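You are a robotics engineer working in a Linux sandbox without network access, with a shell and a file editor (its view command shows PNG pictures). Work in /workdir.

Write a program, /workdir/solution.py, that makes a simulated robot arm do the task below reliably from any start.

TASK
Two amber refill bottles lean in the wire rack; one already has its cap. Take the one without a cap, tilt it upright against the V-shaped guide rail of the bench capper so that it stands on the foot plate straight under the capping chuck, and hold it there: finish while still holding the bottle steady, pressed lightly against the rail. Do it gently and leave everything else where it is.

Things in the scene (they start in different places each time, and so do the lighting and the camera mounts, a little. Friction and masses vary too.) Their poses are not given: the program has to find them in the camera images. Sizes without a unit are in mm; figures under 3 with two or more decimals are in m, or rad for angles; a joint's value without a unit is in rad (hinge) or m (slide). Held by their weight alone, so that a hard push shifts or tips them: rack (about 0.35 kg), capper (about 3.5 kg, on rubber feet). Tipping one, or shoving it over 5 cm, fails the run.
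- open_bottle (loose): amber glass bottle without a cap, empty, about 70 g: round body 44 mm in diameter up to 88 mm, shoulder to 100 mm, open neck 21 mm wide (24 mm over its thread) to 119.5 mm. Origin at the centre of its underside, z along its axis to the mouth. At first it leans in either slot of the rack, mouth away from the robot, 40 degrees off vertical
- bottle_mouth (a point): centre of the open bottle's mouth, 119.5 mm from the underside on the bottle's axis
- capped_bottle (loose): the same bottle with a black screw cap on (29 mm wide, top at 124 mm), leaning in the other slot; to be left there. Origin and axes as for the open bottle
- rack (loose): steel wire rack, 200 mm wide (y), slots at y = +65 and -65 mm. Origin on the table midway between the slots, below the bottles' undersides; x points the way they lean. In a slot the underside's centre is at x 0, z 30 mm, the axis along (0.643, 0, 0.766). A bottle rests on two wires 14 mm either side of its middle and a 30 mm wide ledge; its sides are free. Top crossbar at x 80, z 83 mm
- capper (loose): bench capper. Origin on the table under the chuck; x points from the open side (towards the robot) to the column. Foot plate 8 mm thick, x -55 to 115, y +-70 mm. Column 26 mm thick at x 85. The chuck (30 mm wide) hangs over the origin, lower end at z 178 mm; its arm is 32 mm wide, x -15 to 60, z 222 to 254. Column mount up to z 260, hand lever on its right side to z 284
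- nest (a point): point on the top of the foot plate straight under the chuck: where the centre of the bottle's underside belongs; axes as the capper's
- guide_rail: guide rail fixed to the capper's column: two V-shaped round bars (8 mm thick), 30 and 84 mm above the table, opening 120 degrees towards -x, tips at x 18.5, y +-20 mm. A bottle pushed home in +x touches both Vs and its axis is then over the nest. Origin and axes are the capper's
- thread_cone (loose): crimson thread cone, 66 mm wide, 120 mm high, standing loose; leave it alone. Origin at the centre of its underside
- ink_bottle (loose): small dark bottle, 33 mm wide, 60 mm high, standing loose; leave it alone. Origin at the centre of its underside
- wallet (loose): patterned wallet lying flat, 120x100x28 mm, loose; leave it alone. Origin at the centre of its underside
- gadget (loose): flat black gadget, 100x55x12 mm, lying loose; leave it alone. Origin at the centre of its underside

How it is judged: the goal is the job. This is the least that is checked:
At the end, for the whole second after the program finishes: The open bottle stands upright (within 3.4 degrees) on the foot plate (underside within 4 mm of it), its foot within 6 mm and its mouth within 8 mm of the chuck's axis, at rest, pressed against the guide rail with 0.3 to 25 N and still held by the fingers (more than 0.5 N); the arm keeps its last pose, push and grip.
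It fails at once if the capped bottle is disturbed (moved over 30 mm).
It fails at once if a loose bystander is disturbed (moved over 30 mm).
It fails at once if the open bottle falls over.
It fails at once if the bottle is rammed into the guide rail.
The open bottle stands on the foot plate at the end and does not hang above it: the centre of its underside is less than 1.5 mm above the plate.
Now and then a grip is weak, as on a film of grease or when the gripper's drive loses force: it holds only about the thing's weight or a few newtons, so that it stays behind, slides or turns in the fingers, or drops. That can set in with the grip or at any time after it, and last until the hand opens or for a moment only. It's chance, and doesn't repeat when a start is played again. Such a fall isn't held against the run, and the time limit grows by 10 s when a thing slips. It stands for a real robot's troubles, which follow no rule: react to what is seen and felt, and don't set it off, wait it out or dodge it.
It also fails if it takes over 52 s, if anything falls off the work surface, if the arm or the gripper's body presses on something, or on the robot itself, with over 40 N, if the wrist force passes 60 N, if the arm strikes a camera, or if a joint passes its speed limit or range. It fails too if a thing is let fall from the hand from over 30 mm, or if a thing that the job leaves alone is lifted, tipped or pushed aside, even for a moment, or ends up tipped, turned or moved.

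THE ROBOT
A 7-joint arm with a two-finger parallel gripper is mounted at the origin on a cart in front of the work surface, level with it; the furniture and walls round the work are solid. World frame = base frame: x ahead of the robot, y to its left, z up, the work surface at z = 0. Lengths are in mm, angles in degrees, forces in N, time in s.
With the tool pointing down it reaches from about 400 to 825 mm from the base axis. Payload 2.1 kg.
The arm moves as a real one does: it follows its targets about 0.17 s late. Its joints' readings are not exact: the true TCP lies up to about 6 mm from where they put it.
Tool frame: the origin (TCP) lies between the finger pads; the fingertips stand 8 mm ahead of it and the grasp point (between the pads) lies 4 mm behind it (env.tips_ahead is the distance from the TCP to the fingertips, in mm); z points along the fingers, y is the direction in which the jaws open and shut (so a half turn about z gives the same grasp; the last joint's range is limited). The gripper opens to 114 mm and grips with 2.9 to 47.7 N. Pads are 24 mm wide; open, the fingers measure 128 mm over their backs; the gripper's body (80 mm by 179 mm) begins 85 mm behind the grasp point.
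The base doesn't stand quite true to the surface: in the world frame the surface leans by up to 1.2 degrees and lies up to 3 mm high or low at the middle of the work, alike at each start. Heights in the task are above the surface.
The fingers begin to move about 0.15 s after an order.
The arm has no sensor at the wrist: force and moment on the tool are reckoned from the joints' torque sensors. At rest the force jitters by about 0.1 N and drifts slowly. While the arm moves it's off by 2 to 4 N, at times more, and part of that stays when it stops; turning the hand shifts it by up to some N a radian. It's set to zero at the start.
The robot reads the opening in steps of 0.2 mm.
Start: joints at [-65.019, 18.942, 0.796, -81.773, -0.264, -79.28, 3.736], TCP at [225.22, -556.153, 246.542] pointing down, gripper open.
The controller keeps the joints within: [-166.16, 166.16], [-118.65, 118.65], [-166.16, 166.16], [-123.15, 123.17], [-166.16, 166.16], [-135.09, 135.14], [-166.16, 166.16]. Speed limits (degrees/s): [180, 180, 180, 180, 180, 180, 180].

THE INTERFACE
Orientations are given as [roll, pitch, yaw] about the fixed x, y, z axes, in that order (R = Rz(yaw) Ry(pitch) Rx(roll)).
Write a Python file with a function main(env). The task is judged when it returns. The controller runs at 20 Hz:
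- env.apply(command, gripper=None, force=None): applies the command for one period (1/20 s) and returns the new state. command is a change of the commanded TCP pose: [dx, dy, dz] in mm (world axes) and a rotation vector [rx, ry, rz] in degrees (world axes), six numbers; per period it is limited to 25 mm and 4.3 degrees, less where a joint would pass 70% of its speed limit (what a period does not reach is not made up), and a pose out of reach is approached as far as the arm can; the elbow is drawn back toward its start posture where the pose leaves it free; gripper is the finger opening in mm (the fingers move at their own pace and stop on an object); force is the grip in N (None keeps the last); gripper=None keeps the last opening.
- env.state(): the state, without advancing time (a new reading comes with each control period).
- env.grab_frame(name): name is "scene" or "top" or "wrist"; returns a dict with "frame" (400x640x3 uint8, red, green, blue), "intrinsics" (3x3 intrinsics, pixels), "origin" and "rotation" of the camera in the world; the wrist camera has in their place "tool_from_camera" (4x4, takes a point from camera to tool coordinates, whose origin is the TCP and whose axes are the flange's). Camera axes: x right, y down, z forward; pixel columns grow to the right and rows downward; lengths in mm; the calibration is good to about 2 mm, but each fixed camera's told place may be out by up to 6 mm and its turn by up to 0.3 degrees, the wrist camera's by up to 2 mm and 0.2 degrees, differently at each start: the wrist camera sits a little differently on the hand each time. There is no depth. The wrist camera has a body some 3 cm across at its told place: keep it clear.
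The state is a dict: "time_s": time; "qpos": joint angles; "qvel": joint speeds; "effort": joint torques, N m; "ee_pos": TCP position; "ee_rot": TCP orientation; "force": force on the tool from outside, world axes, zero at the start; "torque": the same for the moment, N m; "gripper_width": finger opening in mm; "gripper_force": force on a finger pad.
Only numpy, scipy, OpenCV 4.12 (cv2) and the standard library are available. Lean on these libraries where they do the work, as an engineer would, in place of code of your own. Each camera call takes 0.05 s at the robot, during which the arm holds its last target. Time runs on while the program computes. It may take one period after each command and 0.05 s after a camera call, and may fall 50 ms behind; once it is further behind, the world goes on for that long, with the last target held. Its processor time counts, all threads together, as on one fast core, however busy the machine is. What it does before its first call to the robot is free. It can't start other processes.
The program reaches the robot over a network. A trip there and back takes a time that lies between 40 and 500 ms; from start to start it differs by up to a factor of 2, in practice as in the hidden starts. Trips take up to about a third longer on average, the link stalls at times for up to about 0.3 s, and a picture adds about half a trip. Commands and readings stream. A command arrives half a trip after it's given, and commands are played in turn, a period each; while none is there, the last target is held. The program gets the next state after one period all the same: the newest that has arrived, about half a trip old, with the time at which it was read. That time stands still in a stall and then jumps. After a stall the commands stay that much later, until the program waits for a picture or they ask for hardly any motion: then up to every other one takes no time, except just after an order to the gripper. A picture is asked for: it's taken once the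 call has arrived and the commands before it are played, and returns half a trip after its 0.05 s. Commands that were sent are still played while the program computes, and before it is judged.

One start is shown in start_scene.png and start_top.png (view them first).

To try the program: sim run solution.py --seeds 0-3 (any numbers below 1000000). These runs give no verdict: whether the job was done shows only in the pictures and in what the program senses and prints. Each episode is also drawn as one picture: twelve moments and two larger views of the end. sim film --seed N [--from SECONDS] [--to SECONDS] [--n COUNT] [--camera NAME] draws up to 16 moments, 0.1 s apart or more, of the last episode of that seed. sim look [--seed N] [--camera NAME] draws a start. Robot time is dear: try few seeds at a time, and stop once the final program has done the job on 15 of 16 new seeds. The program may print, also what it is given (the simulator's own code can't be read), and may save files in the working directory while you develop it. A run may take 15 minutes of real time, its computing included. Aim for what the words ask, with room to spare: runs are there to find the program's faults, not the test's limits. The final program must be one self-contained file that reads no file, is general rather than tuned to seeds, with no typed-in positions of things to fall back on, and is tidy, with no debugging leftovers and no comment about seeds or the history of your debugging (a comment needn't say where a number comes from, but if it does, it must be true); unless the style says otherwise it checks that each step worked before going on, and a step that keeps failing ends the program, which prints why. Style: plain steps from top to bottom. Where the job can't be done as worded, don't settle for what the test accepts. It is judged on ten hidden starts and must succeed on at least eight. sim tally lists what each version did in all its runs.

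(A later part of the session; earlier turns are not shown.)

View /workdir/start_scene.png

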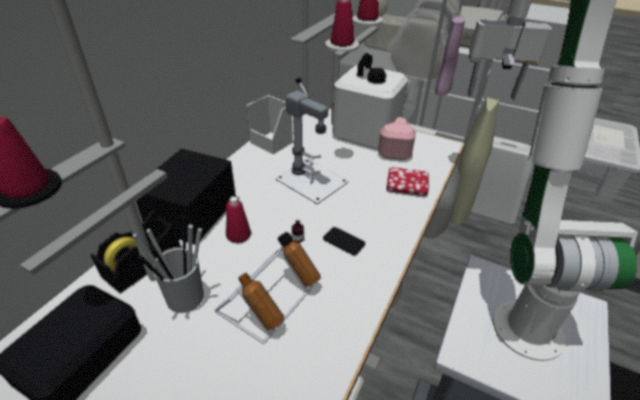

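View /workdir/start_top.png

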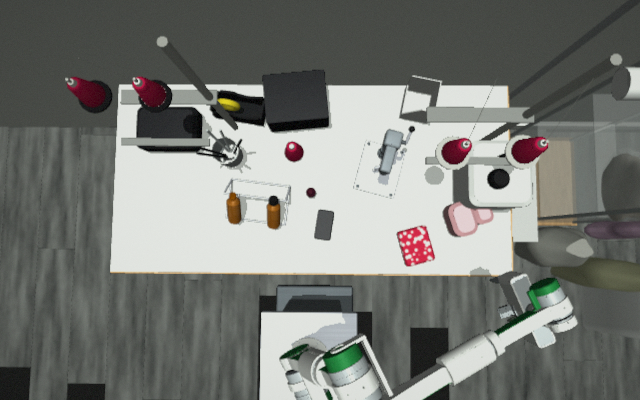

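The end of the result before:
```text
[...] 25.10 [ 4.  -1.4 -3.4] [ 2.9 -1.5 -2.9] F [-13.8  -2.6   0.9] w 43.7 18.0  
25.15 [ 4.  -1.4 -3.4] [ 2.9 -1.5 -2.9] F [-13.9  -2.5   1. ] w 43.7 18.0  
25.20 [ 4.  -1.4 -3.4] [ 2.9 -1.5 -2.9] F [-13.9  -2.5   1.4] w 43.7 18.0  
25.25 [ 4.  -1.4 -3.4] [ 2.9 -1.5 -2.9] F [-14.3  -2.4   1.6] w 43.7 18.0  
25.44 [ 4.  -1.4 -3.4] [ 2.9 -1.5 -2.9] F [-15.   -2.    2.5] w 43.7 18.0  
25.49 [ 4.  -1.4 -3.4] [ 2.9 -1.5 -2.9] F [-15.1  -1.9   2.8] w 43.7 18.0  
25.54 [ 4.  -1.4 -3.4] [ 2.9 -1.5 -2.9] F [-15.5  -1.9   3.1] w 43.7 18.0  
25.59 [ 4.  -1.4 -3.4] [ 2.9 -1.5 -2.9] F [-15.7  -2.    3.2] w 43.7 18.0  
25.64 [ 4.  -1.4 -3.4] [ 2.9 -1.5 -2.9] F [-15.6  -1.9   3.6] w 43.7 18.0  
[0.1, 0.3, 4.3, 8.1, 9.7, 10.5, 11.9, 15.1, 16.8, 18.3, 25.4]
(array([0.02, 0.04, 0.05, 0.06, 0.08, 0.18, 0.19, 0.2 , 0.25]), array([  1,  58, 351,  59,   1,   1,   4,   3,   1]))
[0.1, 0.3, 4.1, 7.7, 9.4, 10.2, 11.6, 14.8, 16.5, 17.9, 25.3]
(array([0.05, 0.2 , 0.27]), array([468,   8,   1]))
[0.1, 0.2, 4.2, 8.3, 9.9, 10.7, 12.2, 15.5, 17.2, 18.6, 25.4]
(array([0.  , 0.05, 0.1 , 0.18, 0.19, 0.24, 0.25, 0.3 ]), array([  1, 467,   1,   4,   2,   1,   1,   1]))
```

```bash
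cd /workdir; cat > dev/jt.py <<'E'
from dev.u import *
import sys
log,fr=pickle.load(open(sys.argv[1],'rb'));t0,t1,st=float(sys.argv[2]),float(sys.argv[3]),int(sys.argv[4])
cum=np.zeros(3);s0=None;np.set_printoptions(precision=2,linewidth=220,sign=' ',floatmode='fixed')
for i,(c,k,s) in enumerate(log):
    if t0<=s['time_s']<=t1:
        if s0 is None:s0=s;print(s['qpos'])
        cum+=c[:3]
        if i%st==0: print(f"{s['time_s']:.2f}",cum,(s['ee_pos']-s0['ee_pos']),'F',s['force']-s0['force'],'q',s['qpos']-s0['qpos'])
E
python3 -m dev.jt data/r_92738.pkl 18.5 26 3;python3 -m dev.jt data/r_2396.pkl 18.4 26 3; python3 -m dev.jt data/r_17657.pkl 18 26 3
```

```text
[ -22.15   22.29   -4.36 -113.09   69.87  -21.79  -91.45]
18.70 [ 0.00  0.00  0.00] [ 0.09  0.19 -0.11] F [-0.19  0.20  0.12] q [-0.10  0.00  0.12 -0.00 -0.07 -0.00  0.02]
18.85 [ 0.00  0.00  0.00] [ 0.12  0.26 -0.17] F [-0.15 -0.07  0.04] q [-0.15  0.00  0.18 -0.00 -0.11 -0.00  0.05]
19.00 [ 0.00 -0.00 -0.15] [ 0.19  0.38 -0.23] F [-0.19 -0.18  0.22] q [-0.22  0.00  0.27  0.00 -0.16 -0.00  0.09]
19.15 [ 0.00 -0.00 -0.38] [ 0.34  0.17 -0.29] F [-0.44  0.06  0.17] q [-0.31  0.00  0.38 -0.00 -0.20  0.06  0.10]
19.30 [ 0.00 -0.00 -0.60] [ 0.57  0.02 -0.30] F [-0.30  0.22  0.30] q [-0.42  0.00  0.51  0.00 -0.20  0.12  0.10]
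19.45 [ 0.01 -0.00 -0.82] [ 0.79 -0.11 -0.33] F [ 0.11  0.21  0.44] q [-0.53  0.00  0.64  0.00 -0.20  0.17  0.08]
19.60 [ 0.01 -0.00 -1.04] [ 0.86 -0.17 -0.47] F [ 0.58 -0.17  0.32] q [-0.64  0.00  0.76 -0.02 -0.20  0.22  0.03]
19.75 [ 0.01 -0.00 -1.24] [ 0.33  0.07 -1.14] F [ 1.63 -0.05  1.06] q [-0.74  0.00  0.88 -0.09 -0.20  0.26 -0.01]
19.90 [ 0.01 -0.00 -1.41] [ 0.04  0.20 -1.59] F [ 1.06 -0.22  0.62] q [-0.84  0.00  1.00 -0.15 -0.20  0.31 -0.04]
20.05 [ 0.01 -0.00 -1.60] [-0.07  0.27 -1.88] F [ 1.04 -0.31  0.61] q [-0.94  0.00  1.12 -0.18 -0.20  0.35 -0.07]
20.20 [ 0.01 -0.00 -1.80] [-0.13  0.27 -2.10] F [ 1.03 -0.04  0.76] q [-1.04  0.00  1.23 -0.21 -0.20  0.39 -0.09]
20.35 [ 0.02 -0.01 -1.98] [-0.15  0.29 -2.29] F [ 0.93 -0.25  0.54] q [-1.13  0.00  1.34 -0.23 -0.20  0.44 -0.12]
20.50 [ 0.02 -0.01 -2.17] [-0.12  0.28 -2.31] F [ 1.17 -0.26  0.39] q [-1.22 -0.01  1.45 -0.25 -0.20  0.48 -0.15]
20.65 [ 0.02 -0.01 -2.38] [-0.09  0.25 -2.32] F [ 1.42 -0.38  0.47] q [-1.31 -0.03  1.55 -0.27 -0.20  0.52 -0.18]
20.80 [ 0.02 -0.01 -2.58] [-0.07  0.25 -2.45] F [ 1.03 -0.38  0.59] q [-1.40 -0.03  1.66 -0.29 -0.19  0.56 -0.22]
20.95 [ 0.02 -0.01 -2.78] [-0.05  0.25 -2.61] F [ 1.12 -0.57  0.61] q [-1.49 -0.03  1.76 -0.31 -0.17  0.60 -0.25]
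21.10 [ 0.02 -0.01 -2.96] [-0.03  0.24 -2.74] F [ 1.09 -0.59  0.86] q [-1.58 -0.03  1.86 -0.33 -0.16  0.63 -0.28]
21.25 [ 0.02 -0.01 -3.14] [-0.02  0.24 -2.90] F [ 1.46 -0.87  0.90] q [-1.66 -0.03  1.96 -0.35 -0.15  0.67 -0.31]
21.40 [ 0.03 -0.01 -3.31] [ 0.06  0.23 -2.97] F [ 1.42 -0.52  1.11] q [-1.74 -0.03  2.05 -0.36 -0.14  0.70 -0.34]
21.55 [ 0.03 -0.01 -3.44] [ 0.16  0.19 -3.01] F [ 1.62 -0.66  1.84] q [-1.82 -0.03  2.15 -0.37 -0.13  0.74 -0.37]
21.70 [ 0.03 -0.01 -3.52] [ 0.28  0.17 -3.03] F [ 1.47 -0.54  2.26] q [-1.90 -0.03  2.24 -0.38 -0.12  0.77 -0.39]
21.85 [ 0.03 -0.01 -3.56] [ 0.36  0.16 -3.06] F [ 1.25 -0.13  2.92] q [-1.97 -0.04  2.32 -0.38 -0.12  0.80 -0.42]
22.00 [ 0.18 -0.06 -3.55] [ 0.43  0.13 -3.09] F [ 1.27 -0.34  3.60] q [-2.03 -0.04  2.39 -0.39 -0.11  0.83 -0.42]
22.15 [ 0.40 -0.14 -3.48] [ 0.47  0.15 -3.12] F [ 1.00  0.09  4.60] q [-2.08 -0.04  2.45 -0.39 -0.16  0.83 -0.41]
22.30 [ 0.63 -0.22 -3.36] [ 0.48  0.14 -3.15] F [ 1.00  0.22  4.95] q [-2.13 -0.04  2.51 -0.39 -0.24  0.84 -0.33]
22.45 [ 0.86 -0.30 -3.17] [ 0.51  0.15 -3.17] F [ 0.79  0.17  6.05] q [-2.16 -0.05  2.56 -0.38 -0.33  0.85 -0.24]
22.60 [ 1.08 -0.37 -2.93] [ 0.50  0.15 -3.19] F [ 0.75  0.05  6.63] q [-2.19 -0.05  2.61 -0.38 -0.43  0.87 -0.13]
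22.75 [ 1.31 -0.45 -2.69] [ 0.48  0.12 -3.20] F [ 0.90  0.09  6.25] q [-2.21 -0.06  2.65 -0.38 -0.54  0.90 -0.02]
22.90 [ 1.53 -0.53 -2.44] [ 0.49  0.14 -3.19] F [ 1.09 -0.05  6.37] q [-2.23 -0.08  2.70 -0.38 -0.66  0.93  0.11]
23.05 [ 1.76 -0.61 -2.20] [ 0.48  0.15 -3.20] F [ 1.12  0.07  6.34] q [-2.25 -0.09  2.75 -0.38 -0.78  0.96  0.24]
23.20 [ 1.98 -0.69 -1.97] [ 0.50  0.13 -3.18] F [ 0.87 -0.02  5.69] q [-2.28 -0.09  2.79 -0.36 -0.92  0.96  0.39]
23.35 [ 2.21 -0.76 -1.77] [ 0.60  0.08 -3.15] F [ 0.58 -0.01  4.32] q [-2.31 -0.09  2.83 -0.33 -1.08  0.93  0.54]
23.50 [ 2.43 -0.84 -1.70] [ 0.81  0.00 -3.09] F [ 0.99 -0.12  2.64] q [-2.34 -0.08  2.88 -0.30 -1.21  0.94  0.67]
23.65 [ 2.66 -0.92 -1.81] [ 1.09 -0.09 -3.01] F [ 0.88 -0.45  0.29] q [-2.39 -0.07  2.95 -0.26 -1.31  0.97  0.77]
23.80 [ 2.89 -1.00 -2.03] [ 1.80 -0.27 -2.52] F [ 0.91 -1.11 -0.21] q [-2.45 -0.07  3.03 -0.20 -1.36  0.98  0.82]
23.95 [ 3.12 -1.08 -2.27] [ 2.46 -0.58 -2.09] F [ 0.45 -1.00 -0.74] q [-2.53 -0.07  3.13 -0.14 -1.38  1.02  0.83]
24.10 [ 3.35 -1.16 -2.51] [ 2.70 -0.85 -1.98] F [-0.31 -1.09 -1.00] q [-2.62 -0.07  3.23 -0.13 -1.40  1.05  0.83]
24.25 [ 3.57 -1.23 -2.75] [ 2.80 -0.95 -2.00] F [-1.03 -1.06 -0.56] q [-2.72 -0.07  3.32 -0.13 -1.42  1.07  0.82]
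24.40 [ 3.76 -1.30 -2.99] [ 2.85 -0.99 -2.57] F [-2.10 -0.44 -0.68] q [-2.81 -0.02  3.42 -0.12 -1.43  1.08  0.82]
24.55 [ 3.90 -1.35 -3.23] [ 2.89 -0.99 -3.01] F [-2.45 -0.57 -0.06] q [-2.90  0.03  3.49 -0.10 -1.44  1.04  0.80]
24.70 [ 4.03 -1.39 -3.45] [ 2.96 -1.03 -3.03] F [-4.31  0.12  1.80] q [-2.98  0.05  3.54 -0.08 -1.44  0.96  0.78]
24.85 [ 4.04 -1.40 -3.49] [ 3.02 -1.07 -3.10] F [-5.93  0.98  3.43] q [-3.06  0.06  3.62 -0.09 -1.45  0.98  0.75]
25.00 [ 4.01 -1.39 -3.45] [ 3.05 -1.09 -3.09] F [-7.04  1.44  4.09] q [-3.13  0.05  3.70 -0.09 -1.48  0.98  0.74]
25.15 [ 4.01 -1.39 -3.45] [ 3.07 -1.11 -3.10] F [-7.46  1.67  4.84] q [-3.19  0.05  3.76 -0.09 -1.52  0.98  0.74]
25.44 [ 4.01 -1.39 -3.45] [ 3.08 -1.14 -3.15] F [-8.56  2.15  6.35] q [-3.30  0.05  3.88 -0.09 -1.60  0.97  0.75]
25.59 [ 4.01 -1.39 -3.45] [ 3.09 -1.13 -3.16] F [-9.32  2.14  6.99] q [-3.33  0.05  3.91 -0.09 -1.62  0.97  0.77]
[ -18.92   21.53   -5.94 -114.68   70.74  -21.85  -92.51]
18.48 [ 0.00  0.00  0.00] [-0.00  0.00 -0.01] F [ 0.01  0.35 -0.16] q [-0.00  0.00  0.00  0.00 -0.00 -0.00 -0.00]
18.62 [ 0.00 -0.00 -0.16] [-0.02  0.01 -0.03] F [ 0.27  0.17  0.08] q [-0.00  0.00  0.00 -0.00 -0.00 -0.01 -0.00]
18.77 [ 0.00 -0.00 -0.39] [-0.02 -0.06 -0.09] F [ 0.25  0.42 -0.02] q [-0.01  0.01  0.00  0.00  0.02 -0.01 -0.03]
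18.93 [ 0.00 -0.00 -0.63] [ 0.08  0.11 -0.26] F [ 0.23  0.68 -0.18] q [-0.04  0.03  0.04 -0.00  0.08 -0.01 -0.09]
19.07 [ 0.00 -0.01 -0.87] [ 0.17  0.14 -0.41] F [-0.03  0.67 -0.23] q [-0.06  0.05  0.06 -0.00  0.13 -0.01 -0.16]
19.23 [ 0.00 -0.01 -1.11] [ 0.24  0.16 -0.57] F [ 0.02  0.96 -0.10] q [-0.09  0.07  0.09  0.00  0.20 -0.01 -0.24]
19.38 [ 0.01 -0.01 -1.35] [ 0.33 -0.02 -0.74] F [ 0.32  0.95 -0.32] q [-0.12  0.09  0.11  0.00  0.26  0.03 -0.31]
19.52 [ 0.01 -0.01 -1.59] [ 0.42 -0.10 -0.90] F [ 0.41  0.95 -0.29] q [-0.15  0.11  0.14 -0.00  0.32  0.05 -0.39]
19.67 [ 0.01 -0.01 -1.83] [ 0.50 -0.17 -1.06] F [ 0.01  0.76 -0.26] q [-0.18  0.13  0.17 -0.00  0.38  0.07 -0.46]
19.82 [ 0.01 -0.01 -2.07] [ 0.61 -0.21 -1.23] F [ 0.23  0.84 -0.31] q [-0.21  0.15  0.19  0.00  0.44  0.09 -0.54]
19.98 [ 0.01 -0.02 -2.31] [ 0.68 -0.27 -1.40] F [ 0.38  0.86 -0.50] q [-0.23  0.17  0.22  0.00  0.51  0.10 -0.61]
20.12 [ 0.01 -0.02 -2.55] [ 0.78 -0.30 -1.58] F [ 0.20  0.70 -0.97] q [-0.26  0.20  0.25  0.00  0.57  0.12 -0.68]
20.27 [ 0.01 -0.02 -2.79] [ 0.56 -0.22 -2.00] F [ 0.18  0.74 -1.03] q [-0.29  0.22  0.27 -0.03  0.63  0.13 -0.76]
20.43 [ 0.01 -0.02 -3.03] [ 0.23 -0.07 -2.53] F [ 0.35  0.39 -0.91] q [-0.32  0.24  0.30 -0.07  0.69  0.14 -0.83]
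20.57 [ 0.01 -0.02 -3.27] [ 0.11 -0.03 -2.87] F [ 0.65  0.16 -1.28] q [-0.35  0.26  0.33 -0.09  0.76  0.16 -0.91]
20.73 [ 0.01 -0.03 -3.51] [ 0.05 -0.01 -3.16] F [ 0.71  0.17 -0.96] q [-0.37  0.28  0.35 -0.11  0.82  0.17 -0.98]
20.88 [ 0.02 -0.03 -3.75] [ 0.20 -0.05 -3.17] F [ 0.51  0.14 -0.40] q [-0.40  0.29  0.38 -0.11  0.89  0.18 -0.96]
21.02 [ 0.02 -0.03 -3.99] [ 0.35 -0.09 -3.20] F [ 0.38  0.61  0.43] q [-0.43  0.30  0.41 -0.10  0.96  0.19 -1.03]
21.17 [ 0.02 -0.03 -4.16] [ 0.51 -0.12 -3.22] F [ 0.02  0.49  1.57] q [-0.46  0.31  0.43 -0.10  1.02  0.20 -1.09]
21.32 [ 0.02 -0.03 -4.25] [ 0.64 -0.16 -3.24] F [-0.15  0.63  2.52] q [-0.48  0.33  0.45 -0.09  1.08  0.20 -1.16]
21.48 [ 0.02 -0.03 -4.27] [ 0.68 -0.16 -3.25] F [-0.21  0.69  3.64] q [-0.50  0.33  0.46 -0.09  1.12  0.19 -1.22]
21.62 [ 0.22 -0.12 -4.19] [ 0.68 -0.14 -3.28] F [-0.25  0.55  4.79] q [-0.51  0.33  0.47 -0.09  1.14  0.19 -1.24]
21.77 [ 0.41 -0.21 -4.01] [ 0.68 -0.14 -3.29] F [-0.73  0.51  5.68] q [-0.51  0.34  0.46 -0.09  1.14  0.18 -1.24]
21.93 [ 0.60 -0.30 -3.79] [ 0.69 -0.15 -3.30] F [-0.59  0.41  5.83] q [-0.51  0.34  0.47 -0.09  1.12  0.18 -1.22]
22.07 [ 0.79 -0.38 -3.55] [ 0.68 -0.16 -3.29] F [-0.31  0.13  5.69] q [-0.51  0.34  0.47 -0.09  1.12  0.18 -1.22]
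22.23 [ 0.99 -0.48 -3.32] [ 0.67 -0.16 -3.30] F [-0.27  0.27  5.93] q [-0.51  0.34  0.46 -0.09  1.12  0.18 -1.22]
22.38 [ 1.19 -0.57 -3.08] [ 0.67 -0.16 -3.31] F [-0.45  0.14  5.83] q [-0.51  0.34  0.46 -0.09  1.12  0.18 -1.22]
22.52 [ 1.39 -0.66 -2.85] [ 0.68 -0.15 -3.30] F [-0.41  0.02  5.84] q [-0.51  0.34  0.47 -0.09  1.12  0.18 -1.22]
22.68 [ 1.60 -0.75 -2.63] [ 0.67 -0.14 -3.32] F [-0.18 -0.03  5.85] q [-0.51  0.34  0.47 -0.09  1.11  0.18 -1.20]
22.82 [ 1.81 -0.85 -2.41] [ 0.67 -0.17 -3.28] F [ 0.20  0.23  5.04] q [-0.48  0.34  0.44 -0.07  1.01  0.16 -1.10]
22.98 [ 2.02 -0.94 -2.23] [ 0.68 -0.16 -3.29] F [-0.08  0.29  5.66] q [-0.45  0.35  0.42 -0.04  0.88  0.13 -0.99]
23.12 [ 2.23 -1.04 -2.03] [ 0.70 -0.16 -3.28] F [-0.41  0.23  5.69] q [-0.43  0.36  0.40 -0.00  0.72  0.10 -0.85]
23.27 [ 2.43 -1.13 -1.83] [ 0.72 -0.17 -3.27] F [-0.15  0.22  5.05] q [-0.40  0.37  0.38  0.04  0.51  0.06 -0.66]
23.43 [ 2.64 -1.23 -1.69] [ 0.78 -0.17 -3.26] F [-0.67  0.15  4.07] q [-0.32  0.40  0.29  0.13  0.23 -0.04 -0.45]
23.57 [ 2.83 -1.32 -1.64] [ 1.18 -0.21 -3.20] F [-0.48  0.09  2.68] q [-0.24  0.44  0.23  0.20  0.15 -0.05 -0.32]
23.73 [ 3.03 -1.41 -1.72] [ 1.59 -0.28 -3.17] F [-0.62 -0.08  0.91] q [-0.20  0.47  0.21  0.25  0.09 -0.02 -0.21]
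23.88 [ 3.24 -1.50 -1.90] [ 1.96 -0.89 -3.11] F [ 0.03 -0.18  0.87] q [-0.19  0.49  0.21  0.29  0.07  0.08 -0.16]
24.02 [ 3.45 -1.60 -2.11] [ 2.45 -1.75 -2.92] F [ 0.05  1.31 -0.48] q [-0.18  0.50  0.21  0.34  0.06  0.20 -0.04]
24.17 [ 3.66 -1.70 -2.35] [ 2.66 -1.60 -2.80] F [ 0.01  0.94 -0.27] q [-0.19  0.52  0.21  0.37  0.05  0.13 -0.05]
24.32 [ 3.86 -1.79 -2.59] [ 2.75 -1.56 -2.84] F [-0.70  0.92 -0.15] q [-0.22  0.54  0.21  0.40  0.08  0.06 -0.06]
24.48 [ 4.03 -1.88 -2.82] [ 2.82 -1.48 -3.00] F [-1.42  0.48  0.03] q [-0.30  0.57  0.26  0.41  0.11 -0.02 -0.16]
24.62 [ 4.17 -1.94 -3.04] [ 2.90 -1.47 -3.16] F [-2.78  0.19  1.51] q [-0.40  0.60  0.33  0.42  0.14 -0.07 -0.28]
24.77 [ 4.26 -1.98 -3.14] [ 2.97 -1.48 -3.18] F [-5.01  0.87  3.14] q [-0.46  0.61  0.37  0.43  0.18 -0.12 -0.40]
24.93 [ 4.26 -1.98 -3.11] [ 2.99 -1.50 -3.17] F [-5.45  0.90  3.87] q [-0.50  0.61  0.40  0.43  0.19 -0.13 -0.43]
25.07 [ 4.26 -1.98 -3.11] [ 3.00 -1.48 -3.20] F [-5.99  0.97  3.90] q [-0.52  0.61  0.42  0.43  0.19 -0.13 -0.45]
25.23 [ 4.26 -1.98 -3.11] [ 3.00 -1.51 -3.19] F [-6.25  1.31  4.01] q [-0.54  0.61  0.44  0.43  0.19 -0.13 -0.46]
25.52 [ 4.26 -1.98 -3.11] [ 3.00 -1.50 -3.22] F [-6.47  1.44  4.53] q [-0.57  0.61  0.47  0.43  0.18 -0.14 -0.48]
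[ -20.62   19.52   -8.18 -117.09   72.43  -22.85  -94.42]
18.08 [ 0.00  0.00  0.00] [ 0.00 -0.02 -0.01] F [ 0.15  0.04  0.01] q [-0.00  0.00 -0.00  0.00  0.00  0.00 -0.00]
18.23 [-0.00 -0.00 -0.08] [ 0.01 -0.01 -0.01] F [ 0.07 -0.03 -0.07] q [-0.00  0.00  0.00  0.00  0.00  0.00  0.00]
18.38 [-0.00 -0.00 -0.32] [ 0.01  0.02 -0.06] F [ 0.48 -0.39  0.14] q [-0.00  0.01  0.00  0.00  0.01 -0.00 -0.01]
18.53 [-0.00 -0.00 -0.55] [ 0.09 -0.01 -0.18] F [ 0.58 -0.65 -0.25] q [-0.02  0.02  0.02  0.00  0.06  0.01 -0.07]
18.68 [-0.00 -0.00 -0.79] [ 0.16 -0.08 -0.34] F [ 0.51 -0.26 -0.30] q [-0.05  0.04  0.04  0.00  0.12  0.02 -0.14]
18.83 [-0.00 -0.00 -1.03] [ 0.24 -0.13 -0.49] F [ 0.91 -0.19 -0.33] q [-0.07  0.07  0.07  0.00  0.19  0.03 -0.22]
18.98 [-0.00 -0.00 -1.27] [ 0.33 -0.17 -0.66] F [ 0.41 -0.15 -0.21] q [-0.10  0.09  0.09  0.00  0.25  0.04 -0.30]
19.13 [-0.00 -0.00 -1.50] [ 0.42 -0.20 -0.84] F [ 0.34 -0.04 -0.13] q [-0.13  0.11  0.11  0.00  0.32  0.05 -0.38]
19.28 [-0.00 -0.01 -1.74] [ 0.50 -0.26 -0.99] F [ 0.22 -0.53  0.04] q [-0.15  0.13  0.14  0.00  0.38  0.06 -0.45]
19.43 [-0.00 -0.01 -1.97] [ 0.58 -0.29 -1.16] F [ 0.22 -0.69  0.36] q [-0.18  0.15  0.16  0.00  0.45  0.07 -0.53]
19.58 [-0.00 -0.01 -2.18] [ 0.67 -0.35 -1.31] F [ 0.28 -0.71 -0.01] q [-0.21  0.18  0.18  0.00  0.52  0.09 -0.61]
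19.73 [-0.00 -0.01 -2.41] [ 0.73 -0.38 -1.48] F [ 0.30 -0.62  0.27] q [-0.23  0.20  0.20  0.00  0.57  0.10 -0.68]
19.88 [-0.00 -0.01 -2.62] [ 0.65 -0.35 -1.76] F [ 0.79 -0.32  0.44] q [-0.25  0.22  0.23 -0.02  0.64  0.10 -0.75]
20.03 [-0.00 -0.01 -2.80] [ 0.28 -0.15 -2.30] F [ 0.37  0.21  0.89] q [-0.28  0.24  0.25 -0.06  0.70  0.11 -0.82]
20.18 [-0.00 -0.01 -2.98] [ 0.12 -0.07 -2.65] F [ 0.33 -0.49  0.73] q [-0.30  0.26  0.27 -0.09  0.75  0.12 -0.89]
20.33 [-0.00 -0.01 -3.16] [ 0.06 -0.03 -2.88] F [-0.35 -0.24  0.75] q [-0.32  0.27  0.28 -0.10  0.80  0.13 -0.95]
20.48 [-0.00 -0.01 -3.35] [ 0.02 -0.03 -3.08] F [-0.20 -0.17  0.16] q [-0.34  0.29  0.30 -0.11  0.85  0.14 -1.01]
20.63 [-0.00 -0.01 -3.57] [ 0.01 -0.03 -3.28] F [ 0.03 -0.23  0.17] q [-0.36  0.31  0.32 -0.12  0.91  0.15 -1.07]
20.78 [-0.00 -0.01 -3.77] [ 0.02 -0.02 -3.49] F [-0.18 -0.54  0.36] q [-0.38  0.32  0.34 -0.13  0.96  0.16 -1.14]
20.93 [-0.00 -0.01 -3.99] [-0.00 -0.02 -3.71] F [ 0.14 -0.38  0.43] q [-0.41  0.34  0.36 -0.14  1.02  0.17 -1.20]
21.08 [-0.00 -0.01 -4.19] [-0.00 -0.00 -3.92] F [-0.08 -0.29  0.33] q [-0.43  0.36  0.38 -0.15  1.08  0.18 -1.27]
21.23 [-0.00 -0.01 -4.39] [ 0.13 -0.05 -3.96] F [-0.02 -0.29  0.97] q [-0.45  0.38  0.40 -0.14  1.15  0.18 -1.34]
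21.38 [-0.00 -0.01 -4.52] [ 0.24 -0.10 -3.98] F [-0.00 -0.53  1.69] q [-0.47  0.39  0.42 -0.14  1.21  0.19 -1.41]
21.53 [-0.00 -0.01 -4.61] [ 0.35 -0.13 -4.00] F [-0.14 -0.53  2.33] q [-0.49  0.40  0.43 -0.14  1.26  0.19 -1.47]
21.68 [-0.00 -0.01 -4.63] [ 0.43 -0.16 -4.01] F [-0.30 -0.46  3.06] q [-0.50  0.40  0.44 -0.13  1.29  0.19 -1.50]
21.83 [ 0.14 -0.07 -4.59] [ 0.49 -0.17 -4.01] F [-0.40 -0.45  4.17] q [-0.51  0.41  0.45 -0.13  1.31  0.20 -1.52]
21.98 [ 0.36 -0.15 -4.48] [ 0.53 -0.18 -4.04] F [-0.38 -0.51  4.81] q [-0.51  0.41  0.45 -0.13  1.32  0.19 -1.52]
22.13 [ 0.57 -0.23 -4.31] [ 0.57 -0.19 -4.04] F [-0.34 -0.32  5.63] q [-0.51  0.42  0.45 -0.12  1.31  0.19 -1.50]
22.28 [ 0.78 -0.32 -4.07] [ 0.53 -0.21 -4.09] F [ 0.14 -0.17  6.75] q [-0.51  0.42  0.45 -0.11  1.25  0.19 -1.42]
22.43 [ 1.00 -0.40 -3.83] [ 0.55 -0.23 -4.07] F [-0.17 -0.21  7.20] q [-0.51  0.42  0.45 -0.11  1.26  0.19 -1.34]
22.58 [ 1.22 -0.49 -3.59] [ 0.56 -0.27 -4.08] F [ 0.02 -0.42  7.07] q [-0.51  0.42  0.45 -0.11  1.27  0.20 -1.25]
22.73 [ 1.45 -0.58 -3.35] [ 0.58 -0.31 -4.06] F [-0.09 -0.37  6.98] q [-0.51  0.42  0.45 -0.10  1.25  0.20 -1.14]
22.88 [ 1.67 -0.66 -3.11] [ 0.57 -0.27 -4.08] F [-0.10 -0.22  6.81] q [-0.48  0.43  0.45 -0.06  0.98  0.18 -1.00]
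23.03 [ 1.89 -0.75 -2.87] [ 0.60 -0.23 -4.07] F [ 0.01 -0.47  6.78] q [-0.43  0.44  0.41 -0.00  0.70  0.14 -0.87]
23.18 [ 2.12 -0.83 -2.64] [ 0.74 -0.29 -4.06] F [ 0.19 -0.11  5.67] q [-0.36  0.47  0.34  0.04  0.62  0.11 -0.76]
23.33 [ 2.34 -0.92 -2.48] [ 0.99 -0.36 -4.02] F [ 0.72 -0.22  3.83] q [-0.28  0.49  0.29  0.09  0.54  0.12 -0.65]
23.48 [ 2.56 -1.01 -2.46] [ 1.23 -0.48 -3.96] F [ 0.75 -0.09  1.88] q [-0.23  0.51  0.25  0.13  0.47  0.14 -0.55]
23.63 [ 2.79 -1.10 -2.60] [ 1.43 -0.57 -3.91] F [ 0.93 -0.36  0.39] q [-0.21  0.53  0.23  0.17  0.43  0.12 -0.50]
23.78 [ 3.01 -1.18 -2.81] [ 1.90 -0.77 -3.62] F [ 0.19 -0.06 -0.06] q [-0.21  0.54  0.23  0.23  0.43  0.11 -0.49]
23.93 [ 3.23 -1.27 -3.03] [ 2.47 -1.02 -3.27] F [ 0.12 -0.15  0.34] q [-0.21  0.56  0.23  0.29  0.44  0.10 -0.49]
24.08 [ 3.45 -1.35 -3.24] [ 2.71 -1.15 -3.32] F [-0.38  0.00  0.41] q [-0.21  0.59  0.22  0.32  0.49  0.10 -0.54]
24.23 [ 3.63 -1.43 -3.45] [ 2.78 -1.24 -3.57] F [-1.68 -0.01  0.39] q [-0.21  0.62  0.22  0.33  0.53  0.11 -0.59]
24.38 [ 3.77 -1.48 -3.64] [ 2.85 -1.32 -3.82] F [-2.41  0.47  0.63] q [-0.22  0.66  0.22  0.34  0.57  0.11 -0.60]
24.53 [ 3.88 -1.53 -3.82] [ 2.91 -1.53 -3.93] F [-2.83  0.49  1.29] q [-0.25  0.69  0.22  0.36  0.63  0.08 -0.72]
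24.68 [ 3.94 -1.55 -3.93] [ 2.97 -1.54 -3.95] F [-4.75  0.52  2.40] q [-0.31  0.71  0.24  0.37  0.65  0.02 -0.77]
24.83 [ 3.95 -1.56 -3.97] [ 2.97 -1.56 -3.95] F [-4.93  0.50  2.41] q [-0.34  0.73  0.22  0.39  0.69 -0.07 -0.81]
24.98 [ 3.96 -1.56 -3.99] [ 3.01 -1.61 -3.93] F [-5.80  1.13  2.74] q [-0.35  0.74  0.21  0.40  0.72 -0.12 -0.82]
25.13 [ 3.96 -1.56 -3.99] [ 3.01 -1.60 -3.94] F [-6.01  1.41  3.11] q [-0.35  0.74  0.21  0.40  0.72 -0.12 -0.82]
25.43 [ 3.96 -1.56 -3.99] [ 3.02 -1.60 -3.94] F [-6.02  1.44  3.31] q [-0.35  0.74  0.21  0.40  0.73 -0.12 -0.82]
25.58 [ 3.96 -1.56 -3.99] [ 3.02 -1.59 -3.93] F [-6.08  1.41  3.02] q [-0.35  0.74  0.21  0.40  0.73 -0.12 -0.82]
```

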